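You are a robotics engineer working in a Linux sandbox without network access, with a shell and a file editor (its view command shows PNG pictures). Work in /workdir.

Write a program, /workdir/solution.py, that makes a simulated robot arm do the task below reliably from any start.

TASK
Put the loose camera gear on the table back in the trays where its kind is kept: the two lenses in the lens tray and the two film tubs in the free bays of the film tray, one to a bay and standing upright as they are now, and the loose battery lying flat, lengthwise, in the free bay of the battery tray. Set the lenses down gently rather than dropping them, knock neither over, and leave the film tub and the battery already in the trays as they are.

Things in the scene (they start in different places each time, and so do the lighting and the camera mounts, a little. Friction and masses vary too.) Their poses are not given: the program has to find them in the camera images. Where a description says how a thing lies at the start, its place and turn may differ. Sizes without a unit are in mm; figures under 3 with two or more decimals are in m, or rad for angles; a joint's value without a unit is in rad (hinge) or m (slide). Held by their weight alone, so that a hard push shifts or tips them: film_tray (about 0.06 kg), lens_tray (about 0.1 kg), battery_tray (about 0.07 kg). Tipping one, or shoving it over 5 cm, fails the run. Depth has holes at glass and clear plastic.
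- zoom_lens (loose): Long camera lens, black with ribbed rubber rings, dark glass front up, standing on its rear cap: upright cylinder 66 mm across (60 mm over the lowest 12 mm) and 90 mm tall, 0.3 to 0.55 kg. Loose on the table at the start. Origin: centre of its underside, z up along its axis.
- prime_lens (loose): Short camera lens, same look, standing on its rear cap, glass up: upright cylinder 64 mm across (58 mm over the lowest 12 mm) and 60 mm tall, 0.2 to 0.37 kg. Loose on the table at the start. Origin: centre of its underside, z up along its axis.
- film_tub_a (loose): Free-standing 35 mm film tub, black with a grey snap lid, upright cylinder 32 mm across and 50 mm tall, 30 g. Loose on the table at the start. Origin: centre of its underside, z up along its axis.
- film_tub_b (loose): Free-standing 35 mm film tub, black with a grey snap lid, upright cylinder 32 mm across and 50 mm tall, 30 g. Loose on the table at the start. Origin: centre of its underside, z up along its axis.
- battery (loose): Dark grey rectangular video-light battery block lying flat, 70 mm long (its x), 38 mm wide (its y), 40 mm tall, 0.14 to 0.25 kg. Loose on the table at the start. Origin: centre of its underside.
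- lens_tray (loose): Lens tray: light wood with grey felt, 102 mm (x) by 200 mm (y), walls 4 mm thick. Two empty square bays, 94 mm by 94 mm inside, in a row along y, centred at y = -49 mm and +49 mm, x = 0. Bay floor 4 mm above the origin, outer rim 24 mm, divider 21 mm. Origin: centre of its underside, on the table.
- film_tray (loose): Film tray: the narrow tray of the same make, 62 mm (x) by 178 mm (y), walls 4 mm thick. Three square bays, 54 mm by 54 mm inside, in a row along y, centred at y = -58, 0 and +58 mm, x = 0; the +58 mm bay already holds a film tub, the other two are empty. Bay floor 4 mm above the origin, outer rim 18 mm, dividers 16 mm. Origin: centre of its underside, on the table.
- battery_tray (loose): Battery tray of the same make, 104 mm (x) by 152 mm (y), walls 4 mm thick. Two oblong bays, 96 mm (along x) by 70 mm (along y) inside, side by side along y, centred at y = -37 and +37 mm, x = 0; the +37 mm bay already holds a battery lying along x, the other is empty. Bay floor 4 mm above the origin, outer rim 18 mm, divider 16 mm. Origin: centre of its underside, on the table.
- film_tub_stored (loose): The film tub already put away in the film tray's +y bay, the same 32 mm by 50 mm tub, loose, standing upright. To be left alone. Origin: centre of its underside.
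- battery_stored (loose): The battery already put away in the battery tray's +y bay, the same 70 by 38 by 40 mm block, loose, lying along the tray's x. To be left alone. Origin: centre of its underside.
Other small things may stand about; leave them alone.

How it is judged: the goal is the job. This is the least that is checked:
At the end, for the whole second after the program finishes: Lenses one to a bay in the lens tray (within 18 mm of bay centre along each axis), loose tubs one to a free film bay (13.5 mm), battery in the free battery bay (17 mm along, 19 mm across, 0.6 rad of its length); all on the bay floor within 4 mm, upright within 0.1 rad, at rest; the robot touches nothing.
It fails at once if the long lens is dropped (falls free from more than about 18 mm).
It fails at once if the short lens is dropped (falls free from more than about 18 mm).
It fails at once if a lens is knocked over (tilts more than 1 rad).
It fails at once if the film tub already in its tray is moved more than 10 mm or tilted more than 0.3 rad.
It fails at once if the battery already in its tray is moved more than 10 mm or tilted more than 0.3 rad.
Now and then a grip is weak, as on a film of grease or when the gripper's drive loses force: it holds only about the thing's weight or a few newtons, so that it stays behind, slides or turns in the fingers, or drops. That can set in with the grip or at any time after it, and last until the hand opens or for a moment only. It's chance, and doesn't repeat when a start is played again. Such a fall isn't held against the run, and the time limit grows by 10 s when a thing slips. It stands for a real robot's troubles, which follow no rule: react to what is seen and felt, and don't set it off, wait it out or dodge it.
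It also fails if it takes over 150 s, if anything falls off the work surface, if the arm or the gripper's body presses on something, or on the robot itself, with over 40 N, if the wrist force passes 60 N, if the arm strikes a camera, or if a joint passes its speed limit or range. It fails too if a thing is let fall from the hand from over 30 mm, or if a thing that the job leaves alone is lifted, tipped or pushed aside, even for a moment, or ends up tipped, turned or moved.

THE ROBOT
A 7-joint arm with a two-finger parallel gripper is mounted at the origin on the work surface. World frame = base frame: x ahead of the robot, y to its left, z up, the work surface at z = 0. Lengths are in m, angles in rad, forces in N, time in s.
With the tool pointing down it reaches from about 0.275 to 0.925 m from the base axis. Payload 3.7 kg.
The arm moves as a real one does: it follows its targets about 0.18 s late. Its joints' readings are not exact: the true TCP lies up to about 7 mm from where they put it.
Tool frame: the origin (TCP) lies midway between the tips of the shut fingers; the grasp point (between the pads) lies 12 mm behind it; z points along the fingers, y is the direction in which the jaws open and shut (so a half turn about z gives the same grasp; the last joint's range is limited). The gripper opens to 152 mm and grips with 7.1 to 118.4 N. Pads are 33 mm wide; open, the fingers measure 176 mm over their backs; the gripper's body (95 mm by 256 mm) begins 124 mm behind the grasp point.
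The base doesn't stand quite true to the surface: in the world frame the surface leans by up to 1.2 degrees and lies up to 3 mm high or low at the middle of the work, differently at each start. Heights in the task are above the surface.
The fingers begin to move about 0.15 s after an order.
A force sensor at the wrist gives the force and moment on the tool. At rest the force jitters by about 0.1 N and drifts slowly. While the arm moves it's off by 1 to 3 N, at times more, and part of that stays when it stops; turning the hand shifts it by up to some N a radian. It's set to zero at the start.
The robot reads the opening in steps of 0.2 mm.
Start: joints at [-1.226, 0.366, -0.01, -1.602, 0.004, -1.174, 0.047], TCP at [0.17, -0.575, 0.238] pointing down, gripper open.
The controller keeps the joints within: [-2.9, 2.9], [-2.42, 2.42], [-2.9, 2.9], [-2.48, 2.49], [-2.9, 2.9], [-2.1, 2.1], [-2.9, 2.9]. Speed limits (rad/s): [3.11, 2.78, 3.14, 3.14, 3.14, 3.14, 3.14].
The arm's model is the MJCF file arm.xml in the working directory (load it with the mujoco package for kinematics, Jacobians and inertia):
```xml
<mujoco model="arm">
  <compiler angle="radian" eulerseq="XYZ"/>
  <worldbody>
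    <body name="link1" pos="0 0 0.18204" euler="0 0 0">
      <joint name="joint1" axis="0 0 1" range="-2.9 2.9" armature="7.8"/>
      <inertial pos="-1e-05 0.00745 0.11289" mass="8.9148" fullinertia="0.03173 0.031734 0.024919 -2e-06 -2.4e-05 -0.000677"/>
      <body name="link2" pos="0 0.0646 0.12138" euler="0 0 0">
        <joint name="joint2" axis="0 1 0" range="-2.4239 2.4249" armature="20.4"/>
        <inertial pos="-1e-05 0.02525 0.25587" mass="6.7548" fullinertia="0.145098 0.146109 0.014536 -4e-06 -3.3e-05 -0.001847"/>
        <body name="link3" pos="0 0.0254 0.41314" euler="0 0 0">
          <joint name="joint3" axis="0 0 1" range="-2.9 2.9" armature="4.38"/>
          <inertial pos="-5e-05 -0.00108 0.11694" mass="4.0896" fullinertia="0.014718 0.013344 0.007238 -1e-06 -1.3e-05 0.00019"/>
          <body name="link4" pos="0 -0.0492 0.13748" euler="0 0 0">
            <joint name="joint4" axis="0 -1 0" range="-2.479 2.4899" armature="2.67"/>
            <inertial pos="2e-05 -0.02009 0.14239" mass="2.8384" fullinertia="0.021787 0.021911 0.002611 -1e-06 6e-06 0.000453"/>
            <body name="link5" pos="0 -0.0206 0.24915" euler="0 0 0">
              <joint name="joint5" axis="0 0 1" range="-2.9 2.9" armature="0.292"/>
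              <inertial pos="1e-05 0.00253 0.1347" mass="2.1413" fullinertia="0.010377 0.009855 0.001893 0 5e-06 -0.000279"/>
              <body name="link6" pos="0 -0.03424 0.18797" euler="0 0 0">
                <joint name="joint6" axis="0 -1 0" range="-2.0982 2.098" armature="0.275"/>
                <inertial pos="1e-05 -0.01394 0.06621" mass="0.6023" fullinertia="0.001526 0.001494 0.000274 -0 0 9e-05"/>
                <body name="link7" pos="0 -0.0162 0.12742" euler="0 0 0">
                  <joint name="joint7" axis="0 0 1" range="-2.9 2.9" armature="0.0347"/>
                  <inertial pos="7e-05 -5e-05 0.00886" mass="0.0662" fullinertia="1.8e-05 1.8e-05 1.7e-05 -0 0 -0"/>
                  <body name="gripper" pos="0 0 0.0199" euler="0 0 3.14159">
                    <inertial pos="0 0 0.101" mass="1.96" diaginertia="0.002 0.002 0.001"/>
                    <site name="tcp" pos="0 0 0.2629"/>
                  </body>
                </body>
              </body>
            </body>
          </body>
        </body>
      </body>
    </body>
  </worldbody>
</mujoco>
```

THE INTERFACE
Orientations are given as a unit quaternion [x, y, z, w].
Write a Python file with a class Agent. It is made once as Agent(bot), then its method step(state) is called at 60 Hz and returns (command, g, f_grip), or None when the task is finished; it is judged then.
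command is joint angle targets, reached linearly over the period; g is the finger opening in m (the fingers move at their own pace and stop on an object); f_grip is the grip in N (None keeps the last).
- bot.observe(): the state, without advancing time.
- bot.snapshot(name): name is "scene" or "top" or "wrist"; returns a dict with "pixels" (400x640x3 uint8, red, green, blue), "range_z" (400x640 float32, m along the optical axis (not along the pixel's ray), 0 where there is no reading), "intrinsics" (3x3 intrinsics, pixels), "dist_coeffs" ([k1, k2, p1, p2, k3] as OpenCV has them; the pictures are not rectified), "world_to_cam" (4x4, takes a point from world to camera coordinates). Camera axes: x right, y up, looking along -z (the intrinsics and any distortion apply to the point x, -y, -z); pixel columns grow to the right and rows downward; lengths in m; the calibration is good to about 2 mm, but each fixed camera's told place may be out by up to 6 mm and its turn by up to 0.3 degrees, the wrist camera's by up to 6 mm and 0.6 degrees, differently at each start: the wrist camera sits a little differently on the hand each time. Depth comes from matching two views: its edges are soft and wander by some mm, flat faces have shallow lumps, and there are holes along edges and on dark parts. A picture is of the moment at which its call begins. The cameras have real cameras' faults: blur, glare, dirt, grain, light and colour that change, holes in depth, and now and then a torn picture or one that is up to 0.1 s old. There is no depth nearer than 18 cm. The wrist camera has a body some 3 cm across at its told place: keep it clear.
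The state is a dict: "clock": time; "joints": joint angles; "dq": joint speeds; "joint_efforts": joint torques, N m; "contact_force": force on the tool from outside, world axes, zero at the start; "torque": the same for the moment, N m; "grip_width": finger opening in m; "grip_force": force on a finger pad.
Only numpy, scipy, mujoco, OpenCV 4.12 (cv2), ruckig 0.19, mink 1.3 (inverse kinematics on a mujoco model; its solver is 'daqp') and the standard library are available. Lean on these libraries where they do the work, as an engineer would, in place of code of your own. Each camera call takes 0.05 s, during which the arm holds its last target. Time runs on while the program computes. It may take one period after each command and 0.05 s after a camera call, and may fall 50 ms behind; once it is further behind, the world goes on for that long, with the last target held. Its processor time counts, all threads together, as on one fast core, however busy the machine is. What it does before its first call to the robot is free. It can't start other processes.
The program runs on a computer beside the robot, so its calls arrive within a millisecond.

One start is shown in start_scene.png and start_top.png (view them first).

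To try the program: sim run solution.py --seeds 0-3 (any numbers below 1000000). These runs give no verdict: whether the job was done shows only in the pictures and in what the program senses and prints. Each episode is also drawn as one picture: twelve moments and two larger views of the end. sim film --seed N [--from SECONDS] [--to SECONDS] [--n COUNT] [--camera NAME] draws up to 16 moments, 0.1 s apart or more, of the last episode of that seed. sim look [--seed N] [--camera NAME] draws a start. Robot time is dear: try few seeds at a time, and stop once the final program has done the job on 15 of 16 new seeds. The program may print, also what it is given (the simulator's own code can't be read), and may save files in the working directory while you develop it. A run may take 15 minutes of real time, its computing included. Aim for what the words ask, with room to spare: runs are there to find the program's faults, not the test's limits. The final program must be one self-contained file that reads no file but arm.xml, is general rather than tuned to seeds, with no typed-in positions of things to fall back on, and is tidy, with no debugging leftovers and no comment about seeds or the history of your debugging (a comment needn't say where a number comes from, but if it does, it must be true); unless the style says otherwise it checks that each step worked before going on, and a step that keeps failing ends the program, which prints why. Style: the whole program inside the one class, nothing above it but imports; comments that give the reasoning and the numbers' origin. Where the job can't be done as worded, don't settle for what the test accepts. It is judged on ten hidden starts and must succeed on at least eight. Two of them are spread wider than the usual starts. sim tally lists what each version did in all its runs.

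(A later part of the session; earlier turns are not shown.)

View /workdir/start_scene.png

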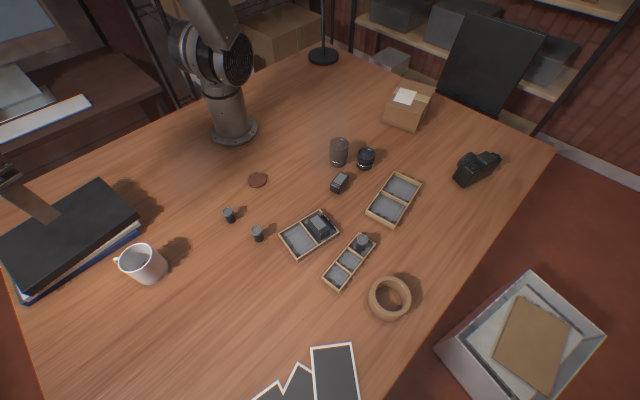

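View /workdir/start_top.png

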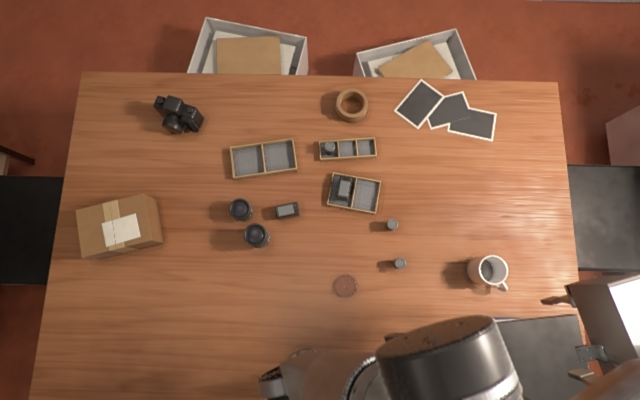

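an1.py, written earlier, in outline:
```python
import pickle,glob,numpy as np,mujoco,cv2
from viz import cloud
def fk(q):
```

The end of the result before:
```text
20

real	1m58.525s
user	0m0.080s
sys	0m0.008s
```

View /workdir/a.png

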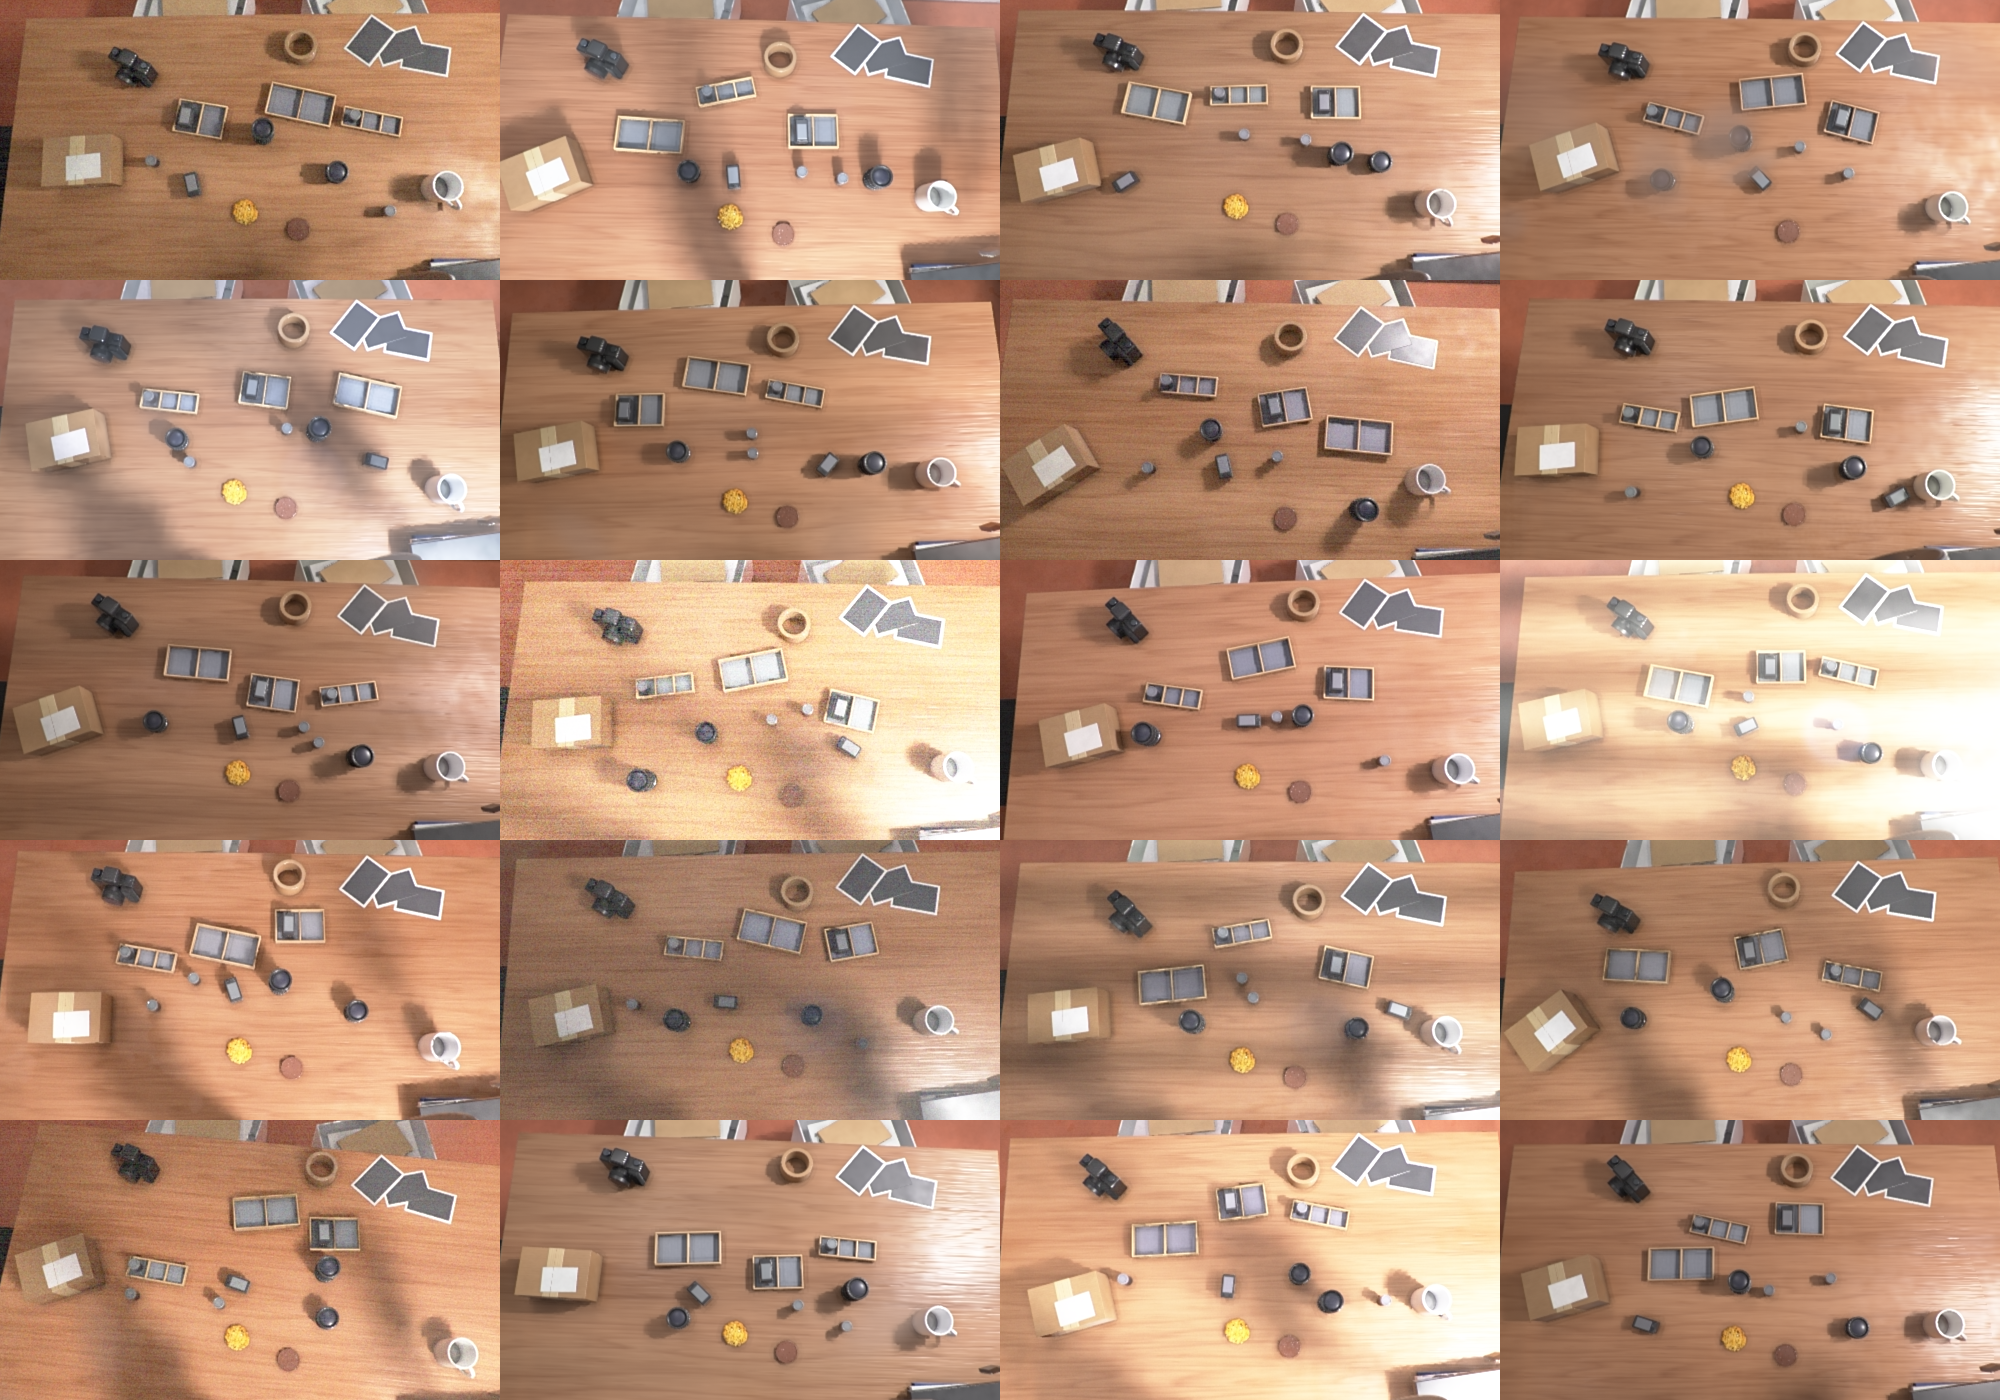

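```bash
cd /workdir; cat > an3.py <<'E'
from an1 import *
F=sorted(glob.glob('data/t*.pkl'));I=[]
for f in F:
    d=pickle.load(open(f,'rb'));t=dict(d['top'][0])
    Z=np.array([x['range_z'] for x in d['top']]);n=(Z>0).sum(0);t['range_z']=np.where(n>=2,Z.sum(0)/np.maximum(n,1),0)
    P,ok=cloud(t);c,s=plane(P[ok]);h=P[...,2]-(c[0]*(P[...,0]-.55)+c[1]*P[...,1]+c[2]);print(c,s)
    im=cv2.applyColorMap(np.clip((h+.01)/.11*255,0,255).astype('u1'),cv2.COLORMAP_TURBO);im[~ok]=0;I.append(im[50:330,60:560])
cv2.imwrite('a.png',np.vstack([np.hstack(I[i:i+4]) for i in range(0,20,4)]))
E
python an3.py
```

View /workdir/a.png

```text
[0.0043 0.0144 0.0118] 0.001650371018874854
[-0.0162  0.0035 -0.0075] 0.0016897959484680272
[0.0183 0.0008 0.0024] 0.0017211375006582653
[-0.0023  0.01    0.0075] 0.0016719839464248004
[-0.0005  0.0164 -0.0094] 0.0017419861330849988
[-0.0123 -0.0025 -0.0018] 0.0017277989422481387
[-0.0122  0.0006 -0.0001] 0.0016649954577334244
[0.0131 0.015  0.0041] 0.0017144705653723395
[-0.0068 -0.0032  0.004 ] 0.0017198273206867388
[-0.013  -0.0083  0.0009] 0.001694460441544843
[-0.0167  0.0123  0.0043] 0.0016895688011271737
[ 0.005  -0.0063 -0.0047] 0.0017311290751527901
[ 0.0159 -0.0069 -0.0011] 0.0016839134482079603
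[-0.0067  0.007   0.006 ] 0.001704391134823905
[ 0.0103 -0.0076 -0.0022] 0.001706824701178661
[ 0.0004  0.0166 -0.0018] 0.0017155011921571365
[-0.0027 -0.0122  0.0056] 0.0016388936597799832
[0.0009 0.0167 0.0024] 0.0016855044261099702
[ 0.0178  0.0043 -0.003 ] 0.001749005002164435
[ 0.0119  0.0119 -0.0041] 0.001719002565622197
```

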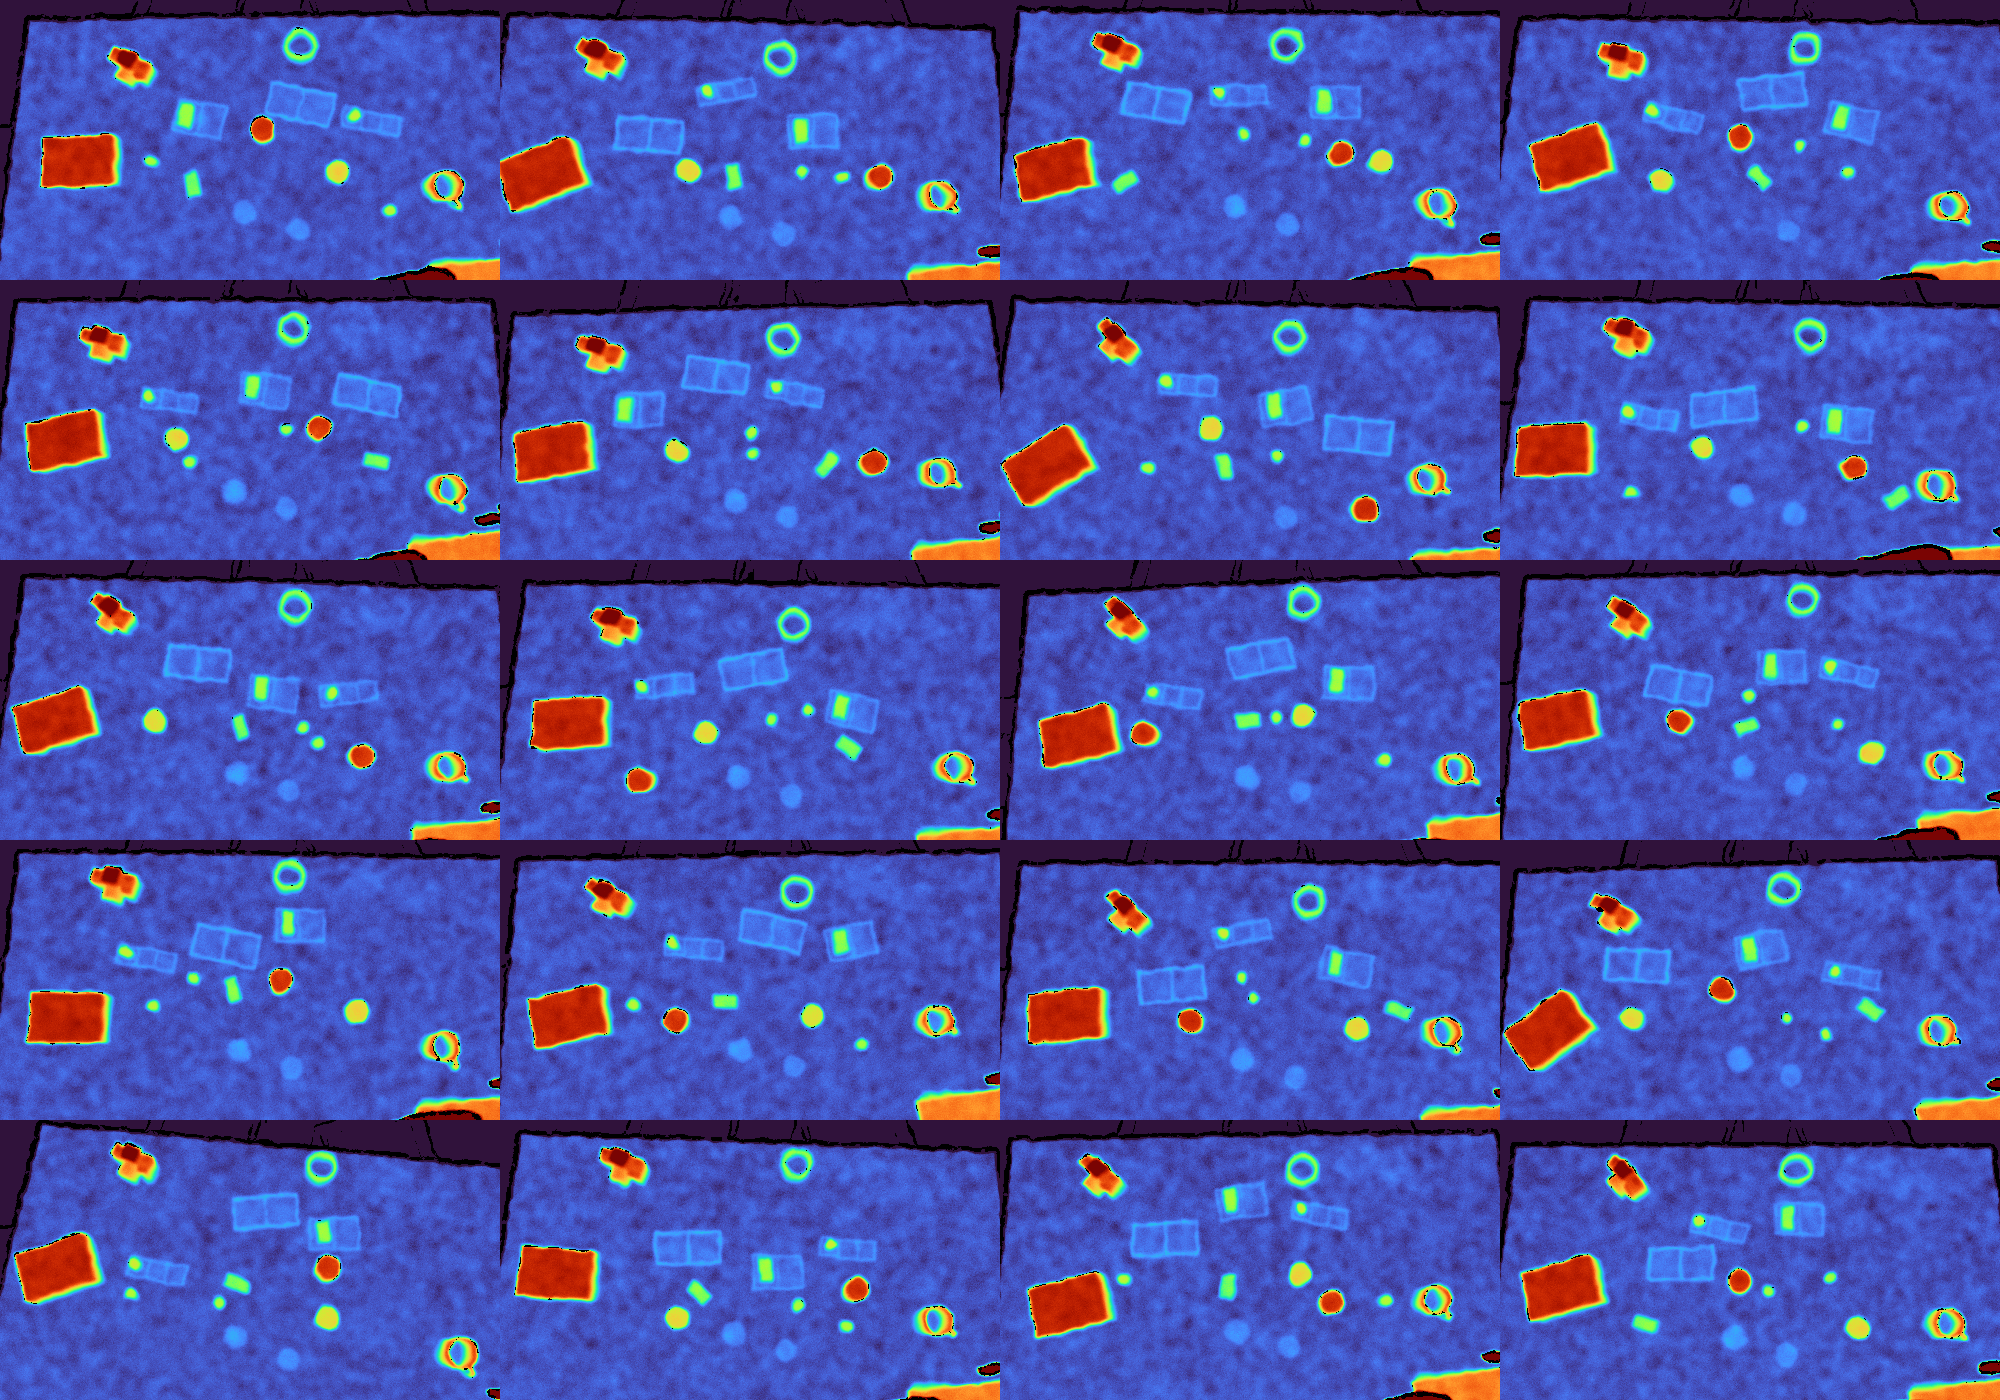

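```bash
cd /workdir; cat > solution.py <<'E'
import copy
from types import SimpleNamespace

import cv2
import mink
import mujoco
import numpy as np
import ruckig
from scipy.spatial.transform import Rotation


class Agent:
    """Puts two lenses, two film tubs and a battery away in their trays."""

    class Trouble(Exception):
        """A step did not work; the message says what was seen or felt."""

    THINGS = {
        'zoom lens': dict(size=(.066, .066, .090), round=True, tray='lens tray', tips=.032, grip=50),
        'prime lens': dict(size=(.064, .064, .060), round=True, tray='lens tray', tips=.028, grip=50),
        'battery': dict(size=(.070, .038, .040), round=False, tray='battery tray', tips=.021, grip=50),
        'film tub': dict(size=(.032, .032, .050), round=True, tray='film tray', tips=.023, grip=25),
    }
    LOOSE = ('zoom lens', 'prime lens', 'battery', 'film tub', 'film tub')
    TRAYS = {
        'lens tray': dict(size=(.102, .200, .024), bays=(-.049, .049), stored=None),
        'battery tray': dict(size=(.104, .152, .018), bays=(-.037, .037), stored='battery'),
        'film tray': dict(size=(.062, .178, .018), bays=(-.058, 0., .058), stored='film tub'),
    }
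    WALL = FLOOR = .004

    OPEN = .152
    PAD_HALF = .0165
    FINGER = .016
    LEDGE = .046
    GAP = .009
    HOVER = .15
    DT = 1 / 60
    CORNER, EXTENT = np.array([0., -.8]), np.array([1., 1.6])
    COARSE, FINE = .004, .002
    REACH = (.275, .925)
    TRIES = 4

    def __init__(self, bot):
        self.bot = bot
        model = mujoco.MjModel.from_xml_path('arm.xml')
        self.arm = mink.Configuration(model)
        self.tool_task = mink.FrameTask('tcp', 'site', position_cost=1., orientation_cost=.5)
        self.elbow_task = mink.PostureTask(model, cost=[0, 0, .02, 0, 0, 0, 0])
        self.elbow_task.set_target(np.zeros(7))
        self.limits = [mink.ConfigurationLimit(model, min_distance_from_limits=.03)]
        self.rays = {}
        self.table = np.eye(4)
        self.camera_error = np.zeros(3)
        self.trays, self.things, self.clutter = {}, [], None
        self.state = bot.observe()
        self.joints = self.state['joints'].copy()
        self.pose = self.pose_of(self.joints)
        self.opening, self.grip = self.OPEN, 25
        self.job = self.run()

    def step(self, state):
        self.state = state
        try:
            next(self.job)
        except StopIteration:
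            return None
        except self.Trouble as trouble:
            print(f'Giving up: {trouble}')
            return None
        return self.joints, self.opening, self.grip

    def say(self, text):
        print(f'{self.state["clock"]:5.1f} s  {text}')

    # ------------------------------------------------------------------ the job

    def run(self):
        self.calibrate_wrist_camera()
        self.survey()
        yield from self.measure_trays()
        while waiting := [thing for thing in self.things if not thing.done]:
            thing = max(waiting, key=lambda t: min(self.best_grip(t, self.grip_yaws(t))[1], .015) - .01 * t.size[2])
            thing.tries += 1
            try:
                yield from self.put_away(thing)
            except self.Trouble as trouble:
                self.say(f'{thing.name}: {trouble}')
                yield from self.back_off(thing)
                if thing.tries >= self.TRIES:
                    raise self.Trouble(f'the {thing.name} failed {thing.tries} times, last: {trouble}')
        self.say('everything is put away')

    def survey(self):
        heights = self.height_map(self.points('top'), self.COARSE)
        rest = heights.copy()
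        cells = self.cells(self.COARSE)
        for name, spec in self.TRAYS.items():
            tray = SimpleNamespace(name=name, round=False, base=0., lying=False, **spec)
            score = self.find(tray, rest, self.COARSE)
            self.say(f'{name} {tray.xy.round(3)} {tray.yaw:.2f} {score:.2f}')
            if score < .4:
                raise self.Trouble(f'cannot find the {name}')
            self.trays[name] = tray
            rest[self.distance(tray, cells) < .008] = 0
        for name in self.LOOSE:
            thing = self.new_thing(name)
            score = self.find(thing, rest, self.COARSE)
            self.say(f'{name} {thing.xy.round(3)} {thing.yaw:.2f} {score:.2f}')
            if score < .4:
                raise self.Trouble(f'cannot find the {name}')
            self.things.append(thing)
            rest[self.distance(thing, cells) < .016] = 0
        rest = np.nan_to_num(rest)
        rest[(rest < .007) | (rest > .2)] = 0
        self.clutter = cv2.medianBlur(rest, 3)

    def new_thing(self, name):
        return SimpleNamespace(name=name, base=0., lying=False, done=False, tries=0, **self.THINGS[name])

    def measure_trays(self):
        shifts = []
        for tray in sorted(self.trays.values(), key=lambda t: t.xy[1]):
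            rough = tray.xy
            yield from self.hover(tray.xy, self.nearest_yaw(tray.yaw, tray.xy), ahead=.075)
            if not shifts:
                self.table = self.table @ self.level(self.points('wrist'))
                self.pose = self.pose_of(self.joints)
            score = self.find(tray, self.look(), self.FINE, near=.03)
            self.say(f'{tray.name} {tray.xy.round(4)} {tray.yaw:.2f} {score:.2f} shift {(tray.xy - rough).round(4)}')
            if score < .5:
                raise self.Trouble(f'the {tray.name} is not where the top camera saw it')
            shifts.append(tray.xy - rough)
        shift = np.mean(shifts, axis=0)
        for thing in self.things:
            thing.xy = thing.xy + shift
        self.clutter = np.roll(self.clutter, np.round(shift / self.COARSE).astype(int), axis=(0, 1))

    def put_away(self, thing):
        yaw, _ = self.best_grip(thing, self.grip_yaws(thing))
        yield from self.hover(thing.xy, yaw)
        rough = thing.xy
        score = self.find(thing, self.look(), self.FINE, near=.025)
        self.say(f'{thing.name} {thing.xy.round(4)} {thing.yaw:.2f} {score:.2f} shift {(thing.xy - rough).round(4)}')
        if score < .7:
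            raise self.Trouble('not seen where it was expected')
        width = yield from self.grasp(thing)
        self.say(f'held {self.in_hand(thing)}')
        goal, yaw = self.destination(thing)
        yield from self.carry(thing, width, goal.xy, yaw)
        self.say(f'held {self.in_hand(thing)}')
        yield from self.set_down(thing, goal.xy, self.FLOOR)
        thing.xy, thing.yaw, thing.base = goal.xy, goal.yaw, self.FLOOR
        yield from self.let_go()
        yield from self.hover(thing.xy, self.pose[3])
        heights = self.look()
        score = self.find(thing, heights, self.FINE, near=.025)
        tray = copy.copy(self.trays[thing.tray])
        s2 = self.find(tray, heights, self.FINE, near=.02)
        self.say(f'{thing.name} placed {score:.2f} off {(thing.xy - goal.xy).round(4)} {thing.yaw - goal.yaw:.2f} tray {s2:.2f} {(tray.xy - self.trays[thing.tray].xy).round(4)}')
        thing.done = True

    def grasp(self, thing):
        yaw, room = self.best_grip(thing, self.grip_yaws(thing))
        if room < .002:
            raise self.Trouble('no room for the fingers')
        width = self.width(thing, yaw)
        self.opening, self.grip = width + 2 * self.GAP, thing.grip
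        yield from self.move(xy=thing.xy, yaw=yaw, z=max(thing.size[2], .09) + .03)
        yield from self.settle()
        if (yield from self.move(z=thing.base + thing.tips, speed=.1, until=self.pushed(8))):
            raise self.Trouble('the fingers met something on the way down')
        yield from self.settle()
        self.opening = 0.
        yield from self.wait(.55)
        self.say(f'grip {self.state["grip_width"]:.4f} {self.state["grip_force"]:.1f} room {room:.3f}')
        if abs(self.state['grip_width'] - width) > .005:
            raise self.Trouble(f'the fingers closed to {1e3 * self.state["grip_width"]:.0f} mm')
        return width

    def destination(self, thing):
        tray = self.trays[thing.tray]
        bays = tray.bays[:-1] if tray.stored else tray.bays
        free = [xy for xy in (self.bay(tray, y) for y in bays[::-1])
                if all(np.linalg.norm(t.xy - xy) > .025 for t in self.things if t is not thing)]
        goal = copy.copy(thing)
        goal.xy, goal.yaw, goal.base = free[0], tray.yaw, self.FLOOR
        if thing.round:
            yaws = self.grip_yaws(goal)
        else:
            yaws = [self.nearest_yaw(tray.yaw + self.pose[3] - thing.yaw, goal.xy)]
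        yaw, room = self.best_grip(goal, yaws, skip=thing)
        self.say(f'to {goal.xy.round(3)} yaw {yaw:.2f} room {room:.3f}')
        return goal, yaw

    def carry(self, thing, width, xy, yaw):
        def lost():
            return self.state['grip_width'] < width - .006

        legs = self.route(thing, width, xy)
        self.say(f'route {[(p.round(3), round(h, 3)) for p, h in legs]}')
        for i, (point, height) in enumerate(legs):
            yield from self.move(z=height + thing.tips, speed=.15, until=lost)
            yield from self.settle()
            if i == 0:
                self.say(f'lifted {self.in_hand(thing)}')
            if lost():
                raise self.Trouble('it slipped out of the fingers')
            yield from self.move(xy=point, yaw=yaw, speed=.25, until=lost)
        yield from self.settle()
        if lost():
            raise self.Trouble('it slipped out of the fingers')

    def set_down(self, thing, xy, floor):
        rest = floor + thing.tips
        yield from self.move(xy=xy, z=rest + .007, speed=.06, until=self.pushed(6))
        yield from self.settle()
        touched = yield from self.move(z=rest - .005, speed=.01, until=self.pushed(2.5))
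        z = self.pose_of(self.state['joints'])[2]
        self.say(f'touch {touched} {z - rest:.4f}')
        yield from self.move(z=z)

    def let_go(self):
        self.opening = min(self.state['grip_width'] + 2 * self.GAP, self.OPEN)
        yield from self.wait(.45)
        yield from self.move(z=self.HOVER, speed=.25)
        self.opening = self.OPEN

    def back_off(self, thing):
        yield from self.let_go()

    def in_hand(self, thing):
        self.points('wrist')
        return self.state['contact_force'].round(2), round(self.state['grip_force'], 1)

    # ------------------------------------------------------------------ planning

    def width(self, thing, yaw):
        lengthwise = not thing.round and abs(np.sin(yaw - thing.yaw)) > .7
        return thing.size[0] if lengthwise else thing.size[1]

    def nearest_yaw(self, yaw, xy):
        bearing = np.arctan2(xy[1], xy[0])
        options = yaw + np.pi * np.arange(-4, 5)
        return min(options[abs(options - bearing) < 2.], key=lambda a: abs(a - self.pose[3]))

    def grip_yaws(self, thing):
        turns = np.arange(0, np.pi, np.pi / 24) if thing.round else thing.yaw + np.array([0, np.pi / 2])
        return [self.nearest_yaw(turn, thing.xy) for turn in turns]

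    def obstacles(self, skip):
        heights, cells = self.clutter.copy(), self.cells(self.COARSE)
        for body in [*self.trays.values(), *self.things]:
            if body is not skip:
                window = self.window(body.xy, .13, self.COARSE)
                heights[window] = np.maximum(heights[window], self.relief(body, cells[window], self.COARSE))
        return heights

    def best_grip(self, thing, yaws, skip=None):
        window = self.window(thing.xy, .16, self.COARSE)
        heights = self.obstacles(skip or thing)[window]
        tips = thing.base + thing.tips
        tall = heights > tips - .004
        spots, heights = self.cells(self.COARSE)[window][tall] - thing.xy, heights[tall]

        def room(yaw):
            fingers = (self.PAD_HALF, self.width(thing, yaw) / 2 + self.GAP + self.FINGER)
            half = np.where(heights[:, None] > tips + .1, (.048, .128), fingers)
            outside = np.maximum(abs(spots @ self.turn(yaw)) - half, 0)
            return np.linalg.norm(outside, axis=1).min(initial=1.)

        return max(((yaw, room(yaw)) for yaw in yaws),
                   key=lambda g: min(g[1], .025) - .002 * abs(g[0] - self.pose[3]) - .15 * self.width(thing, g[0]))

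    def route(self, thing, width, goal):
        def widened(heights, radius):
            n = 2 * int(np.ceil(radius / self.COARSE)) + 1
            return cv2.dilate(heights, cv2.getStructuringElement(cv2.MORPH_ELLIPSE, (n, n)))

        heights = self.obstacles(thing)
        radius = thing.size[0] / 2 if thing.round else np.hypot(*thing.size[:2]) / 2
        needed = .015 + np.maximum(
            widened(heights, radius + .012),
            widened(heights, np.hypot(width / 2 + self.FINGER, self.PAD_HALF) + .012) - thing.tips)
        start = self.pose[:2]
        vias = self.cells(self.COARSE)[self.window((start + goal) / 2, .3, self.COARSE)][::6, ::6].reshape(-1, 2)
        vias = np.vstack([goal, vias])
        cost, levels = np.where(np.arange(len(vias)) > 0, .2, 0.), []
        for end in (start, goal):
            line = end + np.linspace(0, 1, 80)[:, None, None] * (vias - end)
            i, j = np.moveaxis(((line - self.CORNER) / self.COARSE).astype(int), -1, 0)
            level = needed[i, j].max(axis=0)
            radii = np.linalg.norm(line, axis=-1)
            cost += np.linalg.norm(vias - end, axis=1) * (1 + 40 * level) + 4 * level
            cost += 10 * ((radii.min(axis=0) < self.REACH[0] + .03) | (radii.max(axis=0) > self.REACH[1] - .08))
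            levels.append(level)
        best = np.argmin(cost)
        return [(vias[best], levels[0][best]), (goal, levels[1][best])][:2 if best else 1]

    # ------------------------------------------------------------------ shapes

    @staticmethod
    def turn(yaw):
        return np.array([[np.cos(yaw), -np.sin(yaw)], [np.sin(yaw), np.cos(yaw)]])

    def bay(self, tray, y):
        return tray.xy + self.turn(tray.yaw) @ (0, y)

    def distance(self, body, xy):
        local = (xy - body.xy) @ self.turn(body.yaw)
        if body.round:
            return np.linalg.norm(local, axis=-1) - body.size[0] / 2
        return np.maximum(abs(local[..., 0]) - body.size[0] / 2, abs(local[..., 1]) - body.size[1] / 2)

    def relief(self, body, xy, cell):
        distance = self.distance(body, xy)

        def inside(d):
            return np.clip(.5 - d / cell, 0, 1)

        if body.name in self.THINGS:
            return (body.base + body.size[2]) * inside(distance)
        y = (xy - body.xy) @ self.turn(body.yaw)[:, 1]
        wall = -distance
        for a, b in zip(body.bays, body.bays[1:]):
            wall = np.minimum(wall, abs(y - (a + b) / 2) + self.WALL / 2)
        heights = inside(distance) * self.FLOOR + (body.size[2] - self.FLOOR) * (inside(distance) + inside(wall - self.WALL) - 1).clip(0)
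        if body.stored:
            stored = self.new_thing(body.stored)
            stored.xy, stored.yaw, stored.base = self.bay(body, body.bays[-1]), body.yaw, self.FLOOR
            heights = np.maximum(heights, self.relief(stored, xy, cell))
        return heights

    # ------------------------------------------------------------------ seeing

    def cells(self, cell):
        n = np.round(self.EXTENT / cell).astype(int)
        return self.CORNER + (np.moveaxis(np.indices(n), 0, -1) + .5) * cell

    def window(self, xy, half, cell):
        low, high = (np.maximum((xy + d - self.CORNER) / cell, 0).astype(int) for d in (-half, half))
        return slice(low[0], high[0] + 1), slice(low[1], high[1] + 1)

    def cloud(self, camera):
        shots = [self.bot.snapshot(camera) for _ in range(3)]
        a, b, c = (shot['range_z'] for shot in shots)
        depth = np.maximum(np.minimum(a, b), np.minimum(np.maximum(a, b), c))
        shot = shots[-1]
        if camera not in self.rays:
            pixels = np.indices(depth.shape[::-1], float).T.reshape(-1, 1, 2)
            x, y = cv2.undistortPoints(pixels, shot['intrinsics'], np.array(shot['dist_coeffs']))[:, 0].T
            self.rays[camera] = np.stack([x, -y, -np.ones_like(x)], -1).reshape(*depth.shape, 3).astype('f4')
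        placed = np.linalg.inv(shot['world_to_cam'])
        if camera == 'wrist':
            placed = np.linalg.inv(self.tool_of(self.bot.observe()['joints'])) @ placed
            placed[:3, 3] -= self.camera_error
        return cv2.transform(self.rays[camera] * depth[..., None], placed[:3]), depth > 0

    def points(self, camera):
        cloud, valid = self.cloud(camera)
        frame = np.linalg.inv(self.table)
        if camera == 'wrist':
            hand = cv2.morphologyEx((cloud[..., 2] < .01).astype('u1'), cv2.MORPH_OPEN, np.ones((7, 7)))
            valid &= cv2.dilate(hand, np.ones((11, 11))) == 0
            frame = frame @ self.tool_of(self.state['joints'])
        return cv2.transform(cloud, frame[:3])[valid]

    def calibrate_wrist_camera(self):
        cloud, valid = self.cloud('wrist')
        cloud = cloud[valid & (abs(cloud[..., 0]) < .03) & (cloud[..., 2] < 0)]
        half, errors = self.state['grip_width'] / 2, []
        for side in (-1, 1):
            x, y, z = (cloud[abs(cloud[:, 1] - side * half) < .025] * (1, side, 1)).T
            pad = (z > -.036) & (z < -.018)
            face = np.median(y[pad & (abs(x) < .006)])
            front = np.median(x[pad & (y > face + .002) & (y < face + .008)])
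            ledge = np.sort(z[(y > face + .0005) & (y < face + .0035) & (abs(x - front + .016) < .01) & (z < -.034)])
            n = len(ledge) // 3
            k = np.argmin(ledge[n:] - ledge[:-n])
            errors.append((front - self.PAD_HALF, side * (face - half), ledge[k + n // 2] + self.LEDGE))
        self.camera_error = np.mean(errors, axis=0)
        self.say(f'camera error {(1e3 * np.array(errors)).round(1).tolist()}')

    @staticmethod
    def surface(points):
        points = points[::7]
        points = points[abs(points[:, 2]) < .035]
        design = np.c_[points[:, :2], np.ones(len(points))]
        near = np.ones(len(points), bool)
        for band in (.012, .006, .004, .003, .003):
            plane = np.linalg.lstsq(design[near], points[near, 2], rcond=None)[0]
            near = abs(points[:, 2] - design @ plane) < band
        return plane

    def level(self, points):
        a, b, c = self.surface(points)
        frame = np.eye(4)
        frame[:3, :3] = Rotation.from_rotvec([b, -a, 0]).as_matrix()
        frame[2, 3] = c
        return frame

    def height_map(self, points, cell):
        heights = points[:, 2] - np.c_[points[:, :2], np.ones(len(points))] @ self.surface(points)
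        shape = np.round(self.EXTENT / cell).astype(int)
        i, j = np.floor((points[:, :2] - self.CORNER) / cell).astype(int).T
        keep = (i >= 0) & (i < shape[0]) & (j >= 0) & (j < shape[1]) & (heights > -.02)
        grid = np.full(shape.prod(), -1.)
        np.maximum.at(grid, i[keep] * shape[1] + j[keep], heights[keep])
        return np.where(grid > -1, grid, np.nan).reshape(shape).astype('f4')

    def look(self):
        return self.height_map(self.points('wrist'), self.FINE)

    def find(self, body, heights, cell, near=None):
        is_tray = body.name in self.TRAYS
        half = int((np.hypot(*body.size[:2]) / 2 + .012) / cell)
        if body.round:
            yaws = [0.]
        elif near and is_tray:
            yaws = body.yaw + np.radians(np.arange(-8, 8.1, 1))
        else:
            yaws = np.radians(np.arange(0, 360 if is_tray and body.stored else 180, 5 if cell == self.COARSE else 2))
        window = self.window(body.xy, near + half * cell, cell) if near else np.s_[0:, 0:]
        ceiling = body.size[2] * .8 if is_tray else body.base + body.size[2] + .03
        seen = (~np.isnan(heights[window])).astype('f4')
        measured = np.nan_to_num(heights[window]).clip(0, ceiling)
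        model = copy.copy(body)
        model.xy = np.zeros(2)
        offsets = np.moveaxis(np.indices((2 * half + 1,) * 2) - half, 0, -1) * cell

        def total(image, kernel):
            return cv2.matchTemplate(image, kernel.astype('f4'), cv2.TM_CCORR)

        best = (-np.inf, None, None)
        for model.yaw in yaws:
            area = self.distance(model, offsets) < .010
            expected = np.minimum(cv2.GaussianBlur(self.relief(model, offsets, cell), (0, 0), 1.1), ceiling) * area
            energy = total(seen, expected ** 2)
            misfit = total(measured ** 2, area) - 2 * total(measured, expected) + energy
            score = (energy - misfit) / np.maximum(energy, .6 * (expected ** 2).sum())
            if score.max() > best[0]:
                best = (score.max(), score, model.yaw)
        top, score, body.yaw = best
        i, j = np.unravel_index(score.argmax(), score.shape)
        around = np.s_[max(i - 3, 0):i + 4, max(j - 3, 0):j + 4]
        weight = np.maximum(score[around] - (top - .03), 0)
        peak = (np.indices(score.shape)[(slice(None), *around)] * weight).sum(axis=(1, 2)) / weight.sum()
        body.xy = self.CORNER + (peak + half + .5 + (window[0].start, window[1].start)) * cell
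        return top

    # ------------------------------------------------------------------ moving

    def tool_of(self, joints):
        self.arm.update(joints)
        return self.arm.get_transform_frame_to_world('tcp', 'site').as_matrix()

    def pose_of(self, joints):
        tool = np.linalg.inv(self.table) @ self.tool_of(joints)
        return np.r_[tool[:3, 3], Rotation.from_matrix(tool[:3, :3] * (1, -1, -1)).as_euler('ZYX')]

    def command(self, pose):
        tool = np.eye(4)
        tool[:3, :3] = Rotation.from_euler('ZYX', pose[3:]).as_matrix() * (1, -1, -1)
        tool[:3, 3] = pose[:3]
        self.tool_task.set_target(mink.SE3.from_matrix(self.table @ tool))
        self.arm.update(self.joints)
        for _ in range(2):
            change = mink.solve_ik(self.arm, [self.tool_task, self.elbow_task], 1., 'daqp', 1e-6, limits=self.limits)
            self.arm.integrate_inplace(change, 1.)
        self.joints, self.pose = self.arm.q.copy(), pose

    def move(self, xy=None, z=None, yaw=None, pitch=None, speed=.4, until=None):
        goal = self.pose.copy()
        for index, value in ((slice(2), xy), (2, z), (3, yaw), (4, pitch), (5, 0.)):
            if value is not None:
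                goal[index] = value
        planner, now, after = ruckig.Ruckig(6, self.DT), ruckig.InputParameter(6), ruckig.OutputParameter(6)
        now.current_position, now.target_position = list(self.pose), list(goal)
        now.max_velocity = [speed] * 3 + [1.4, .8, .8]
        now.max_acceleration = [1.] * 3 + [4., 2., 2.]
        now.max_jerk = [6.] * 3 + [24., 12., 12.]
        now.synchronization = ruckig.Synchronization.Phase
        stopped, result = False, ruckig.Result.Working
        while result == ruckig.Result.Working:
            result = planner.update(now, after)
            after.pass_to_input(now)
            self.command(np.array(after.new_position))
            yield
            if until and not stopped and until():
                stopped, result = True, ruckig.Result.Working
                now.control_interface = ruckig.ControlInterface.Velocity
                now.max_jerk = [30.] * 3 + [100.] * 3
        return stopped

    def wait(self, seconds):
        for _ in range(round(seconds / self.DT)):
            yield

    def settle(self):
        for _ in range(60):
            yield
            if abs(self.state['dq']).max() < .012 and abs(self.state['joints'] - self.joints).max() < .004:
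                break

    def pushed(self, newtons):
        before = self.state['contact_force']
        return lambda: self.state['contact_force'][2] - before[2] > newtons

    def hover(self, xy, yaw, ahead=.04):
        yield from self.move(xy=xy - self.turn(yaw) @ (ahead, 0), z=self.HOVER, yaw=yaw, pitch=0.)
        yield from self.settle()
E
cat > off1.py <<'E'
import glob,pickle,time,numpy as np,cv2,sys
from solution import Agent
class Bot:
    def __init__(s,d):s.d=d;s.k=0
    def observe(s):return s.d['st']
    def snapshot(s,n):s.k+=1;return s.d[n][s.k%5]
I=[]
for f in sorted(glob.glob('data/t*.pkl')):
    a=Agent(Bot(pickle.load(open(f,'rb'))));out=[];a.say=out.append
    t=time.process_time();a.calibrate_wrist_camera()
    try:a.survey()
    except Exception as e:print(repr(e))
    print(round(time.process_time()-t,1),out[0],[o.split()[-1] for o in out[1:]])
    h=a.height_map(a.points('top'),a.COARSE);im=cv2.applyColorMap(np.clip((np.nan_to_num(h)+.01)/.11*255,0,255).astype('u1'),cv2.COLORMAP_TURBO)
    im=cv2.resize(im,None,fx=2,fy=2,interpolation=0)
    for b in [*a.trays.values(),*a.things]:im[abs(a.distance(b,a.cells(.002))-.004)<.001]=255
    I.append(im[100:450,150:650][::-1,::-1])
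cv2.imwrite('a.png',np.vstack([np.hstack(I[i:i+4]) for i in range(0,20,4)]))
E
python off1.py
```

View /workdir/a.png

```text
2.2 camera error [[-6.3, 2.3, 1.0], [-6.8, 1.3, 0.4]] ['0.62', '0.83', '0.76', '0.95', '0.97', '0.95', '0.89', '0.88']
2.2 camera error [[-4.9, -3.1, -1.3], [-4.6, -4.1, -1.3]] ['0.61', '0.80', '0.73', '0.95', '0.95', '0.95', '0.91', '0.84']
2.2 camera error [[-2.8, 0.7, -3.0], [-2.2, 0.5, -2.1]] ['0.54', '0.88', '0.75', '0.94', '0.94', '0.93', '0.90', '0.89']
1.9 camera error [[-6.0, 2.1, -2.3], [-5.5, 1.5, -0.6]] ['0.53', '0.86', '0.73', '0.95', '0.97', '0.96', '0.93', '0.88']
1.7 camera error [[2.9, 2.3, 1.3], [2.2, 0.9, 1.6]] ['0.55', '0.86', '0.80', '0.96', '0.94', '0.94', '0.87', '0.82']
1.5 camera error [[-2.1, 0.9, 4.7], [-1.5, 0.7, 5.1]] ['0.62', '0.78', '0.77', '0.91', '0.94', '0.94', '0.95', '0.88']
1.9 camera error [[-3.5, 2.4, -4.2], [-2.6, 2.2, -3.9]] ['0.54', '0.81', '0.68', '0.93', '0.92', '0.95', '0.91', '0.86']
2.3 camera error [[-4.0, -0.8, -1.1], [-2.7, -0.7, -1.4]] ['0.57', '0.81', '0.69', '0.95', '0.95', '0.94', '0.89', '0.88']
1.8 camera error [[-3.7, -0.3, -1.0], [-4.1, -1.9, -2.2]] ['0.60', '0.85', '0.74', '0.93', '0.93', '0.97', '0.93', '0.88']
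1.8 camera error [[-2.0, 3.3, -1.7], [-2.1, 3.1, -1.8]] ['0.54', '0.86', '0.67', '0.93', '0.94', '0.93', '0.95', '0.93']
1.9 camera error [[-5.9, -3.5, 2.3], [-4.8, -3.7, 3.5]] ['0.57', '0.80', '0.81', '0.92', '0.96', '0.93', '0.92', '0.73']
2.2 camera error [[-7.0, 3.7, 2.1], [-6.7, 2.4, 0.6]] ['0.66', '0.84', '0.76', '0.95', '0.91', '0.96', '0.92', '0.83']
2.0 camera error [[-0.4, -0.2, -4.0], [-0.9, -0.2, -3.3]] ['0.65', '0.85', '0.74', '0.95', '0.92', '0.95', '0.88', '0.87']
1.9 camera error [[-1.3, 4.2, -2.6], [-1.6, 3.5, -3.7]] ['0.60', '0.86', '0.75', '0.95', '0.96', '0.95', '0.93', '0.79']
1.8 camera error [[-4.8, 1.7, -1.9], [-4.0, 1.6, -1.3]] ['0.68', '0.88', '0.76', '0.96', '0.94', '0.94', '0.97', '0.94']
2.0 camera error [[-2.4, -4.6, -4.4], [-2.1, -5.2, -3.9]] ['0.54', '0.79', '0.82', '0.94', '0.95', '0.93', '0.97', '0.93']
2.1 camera error [[-6.4, -0.6, -2.2], [-6.1, -0.4, -2.4]] ['0.55', '0.84', '0.77', '0.94', '0.95', '0.94', '0.92', '0.85']
2.0 camera error [[1.1, -0.0, -2.9], [-0.1, -0.4, -3.3]] ['0.56', '0.85', '0.84', '0.93', '0.95', '0.96', '0.84', '0.82']
1.7 camera error [[-5.2, 1.7, -4.8], [-5.6, 1.2, -4.5]] ['0.61', '0.84', '0.81', '0.93', '0.94', '0.94', '0.88', '0.81']
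2.3 camera error [[-2.7, -2.4, 0.5], [-3.3, -2.6, 0.6]] ['0.61', '0.82', '0.70', '0.96', '0.95', '0.94', '0.96', '0.93']
```

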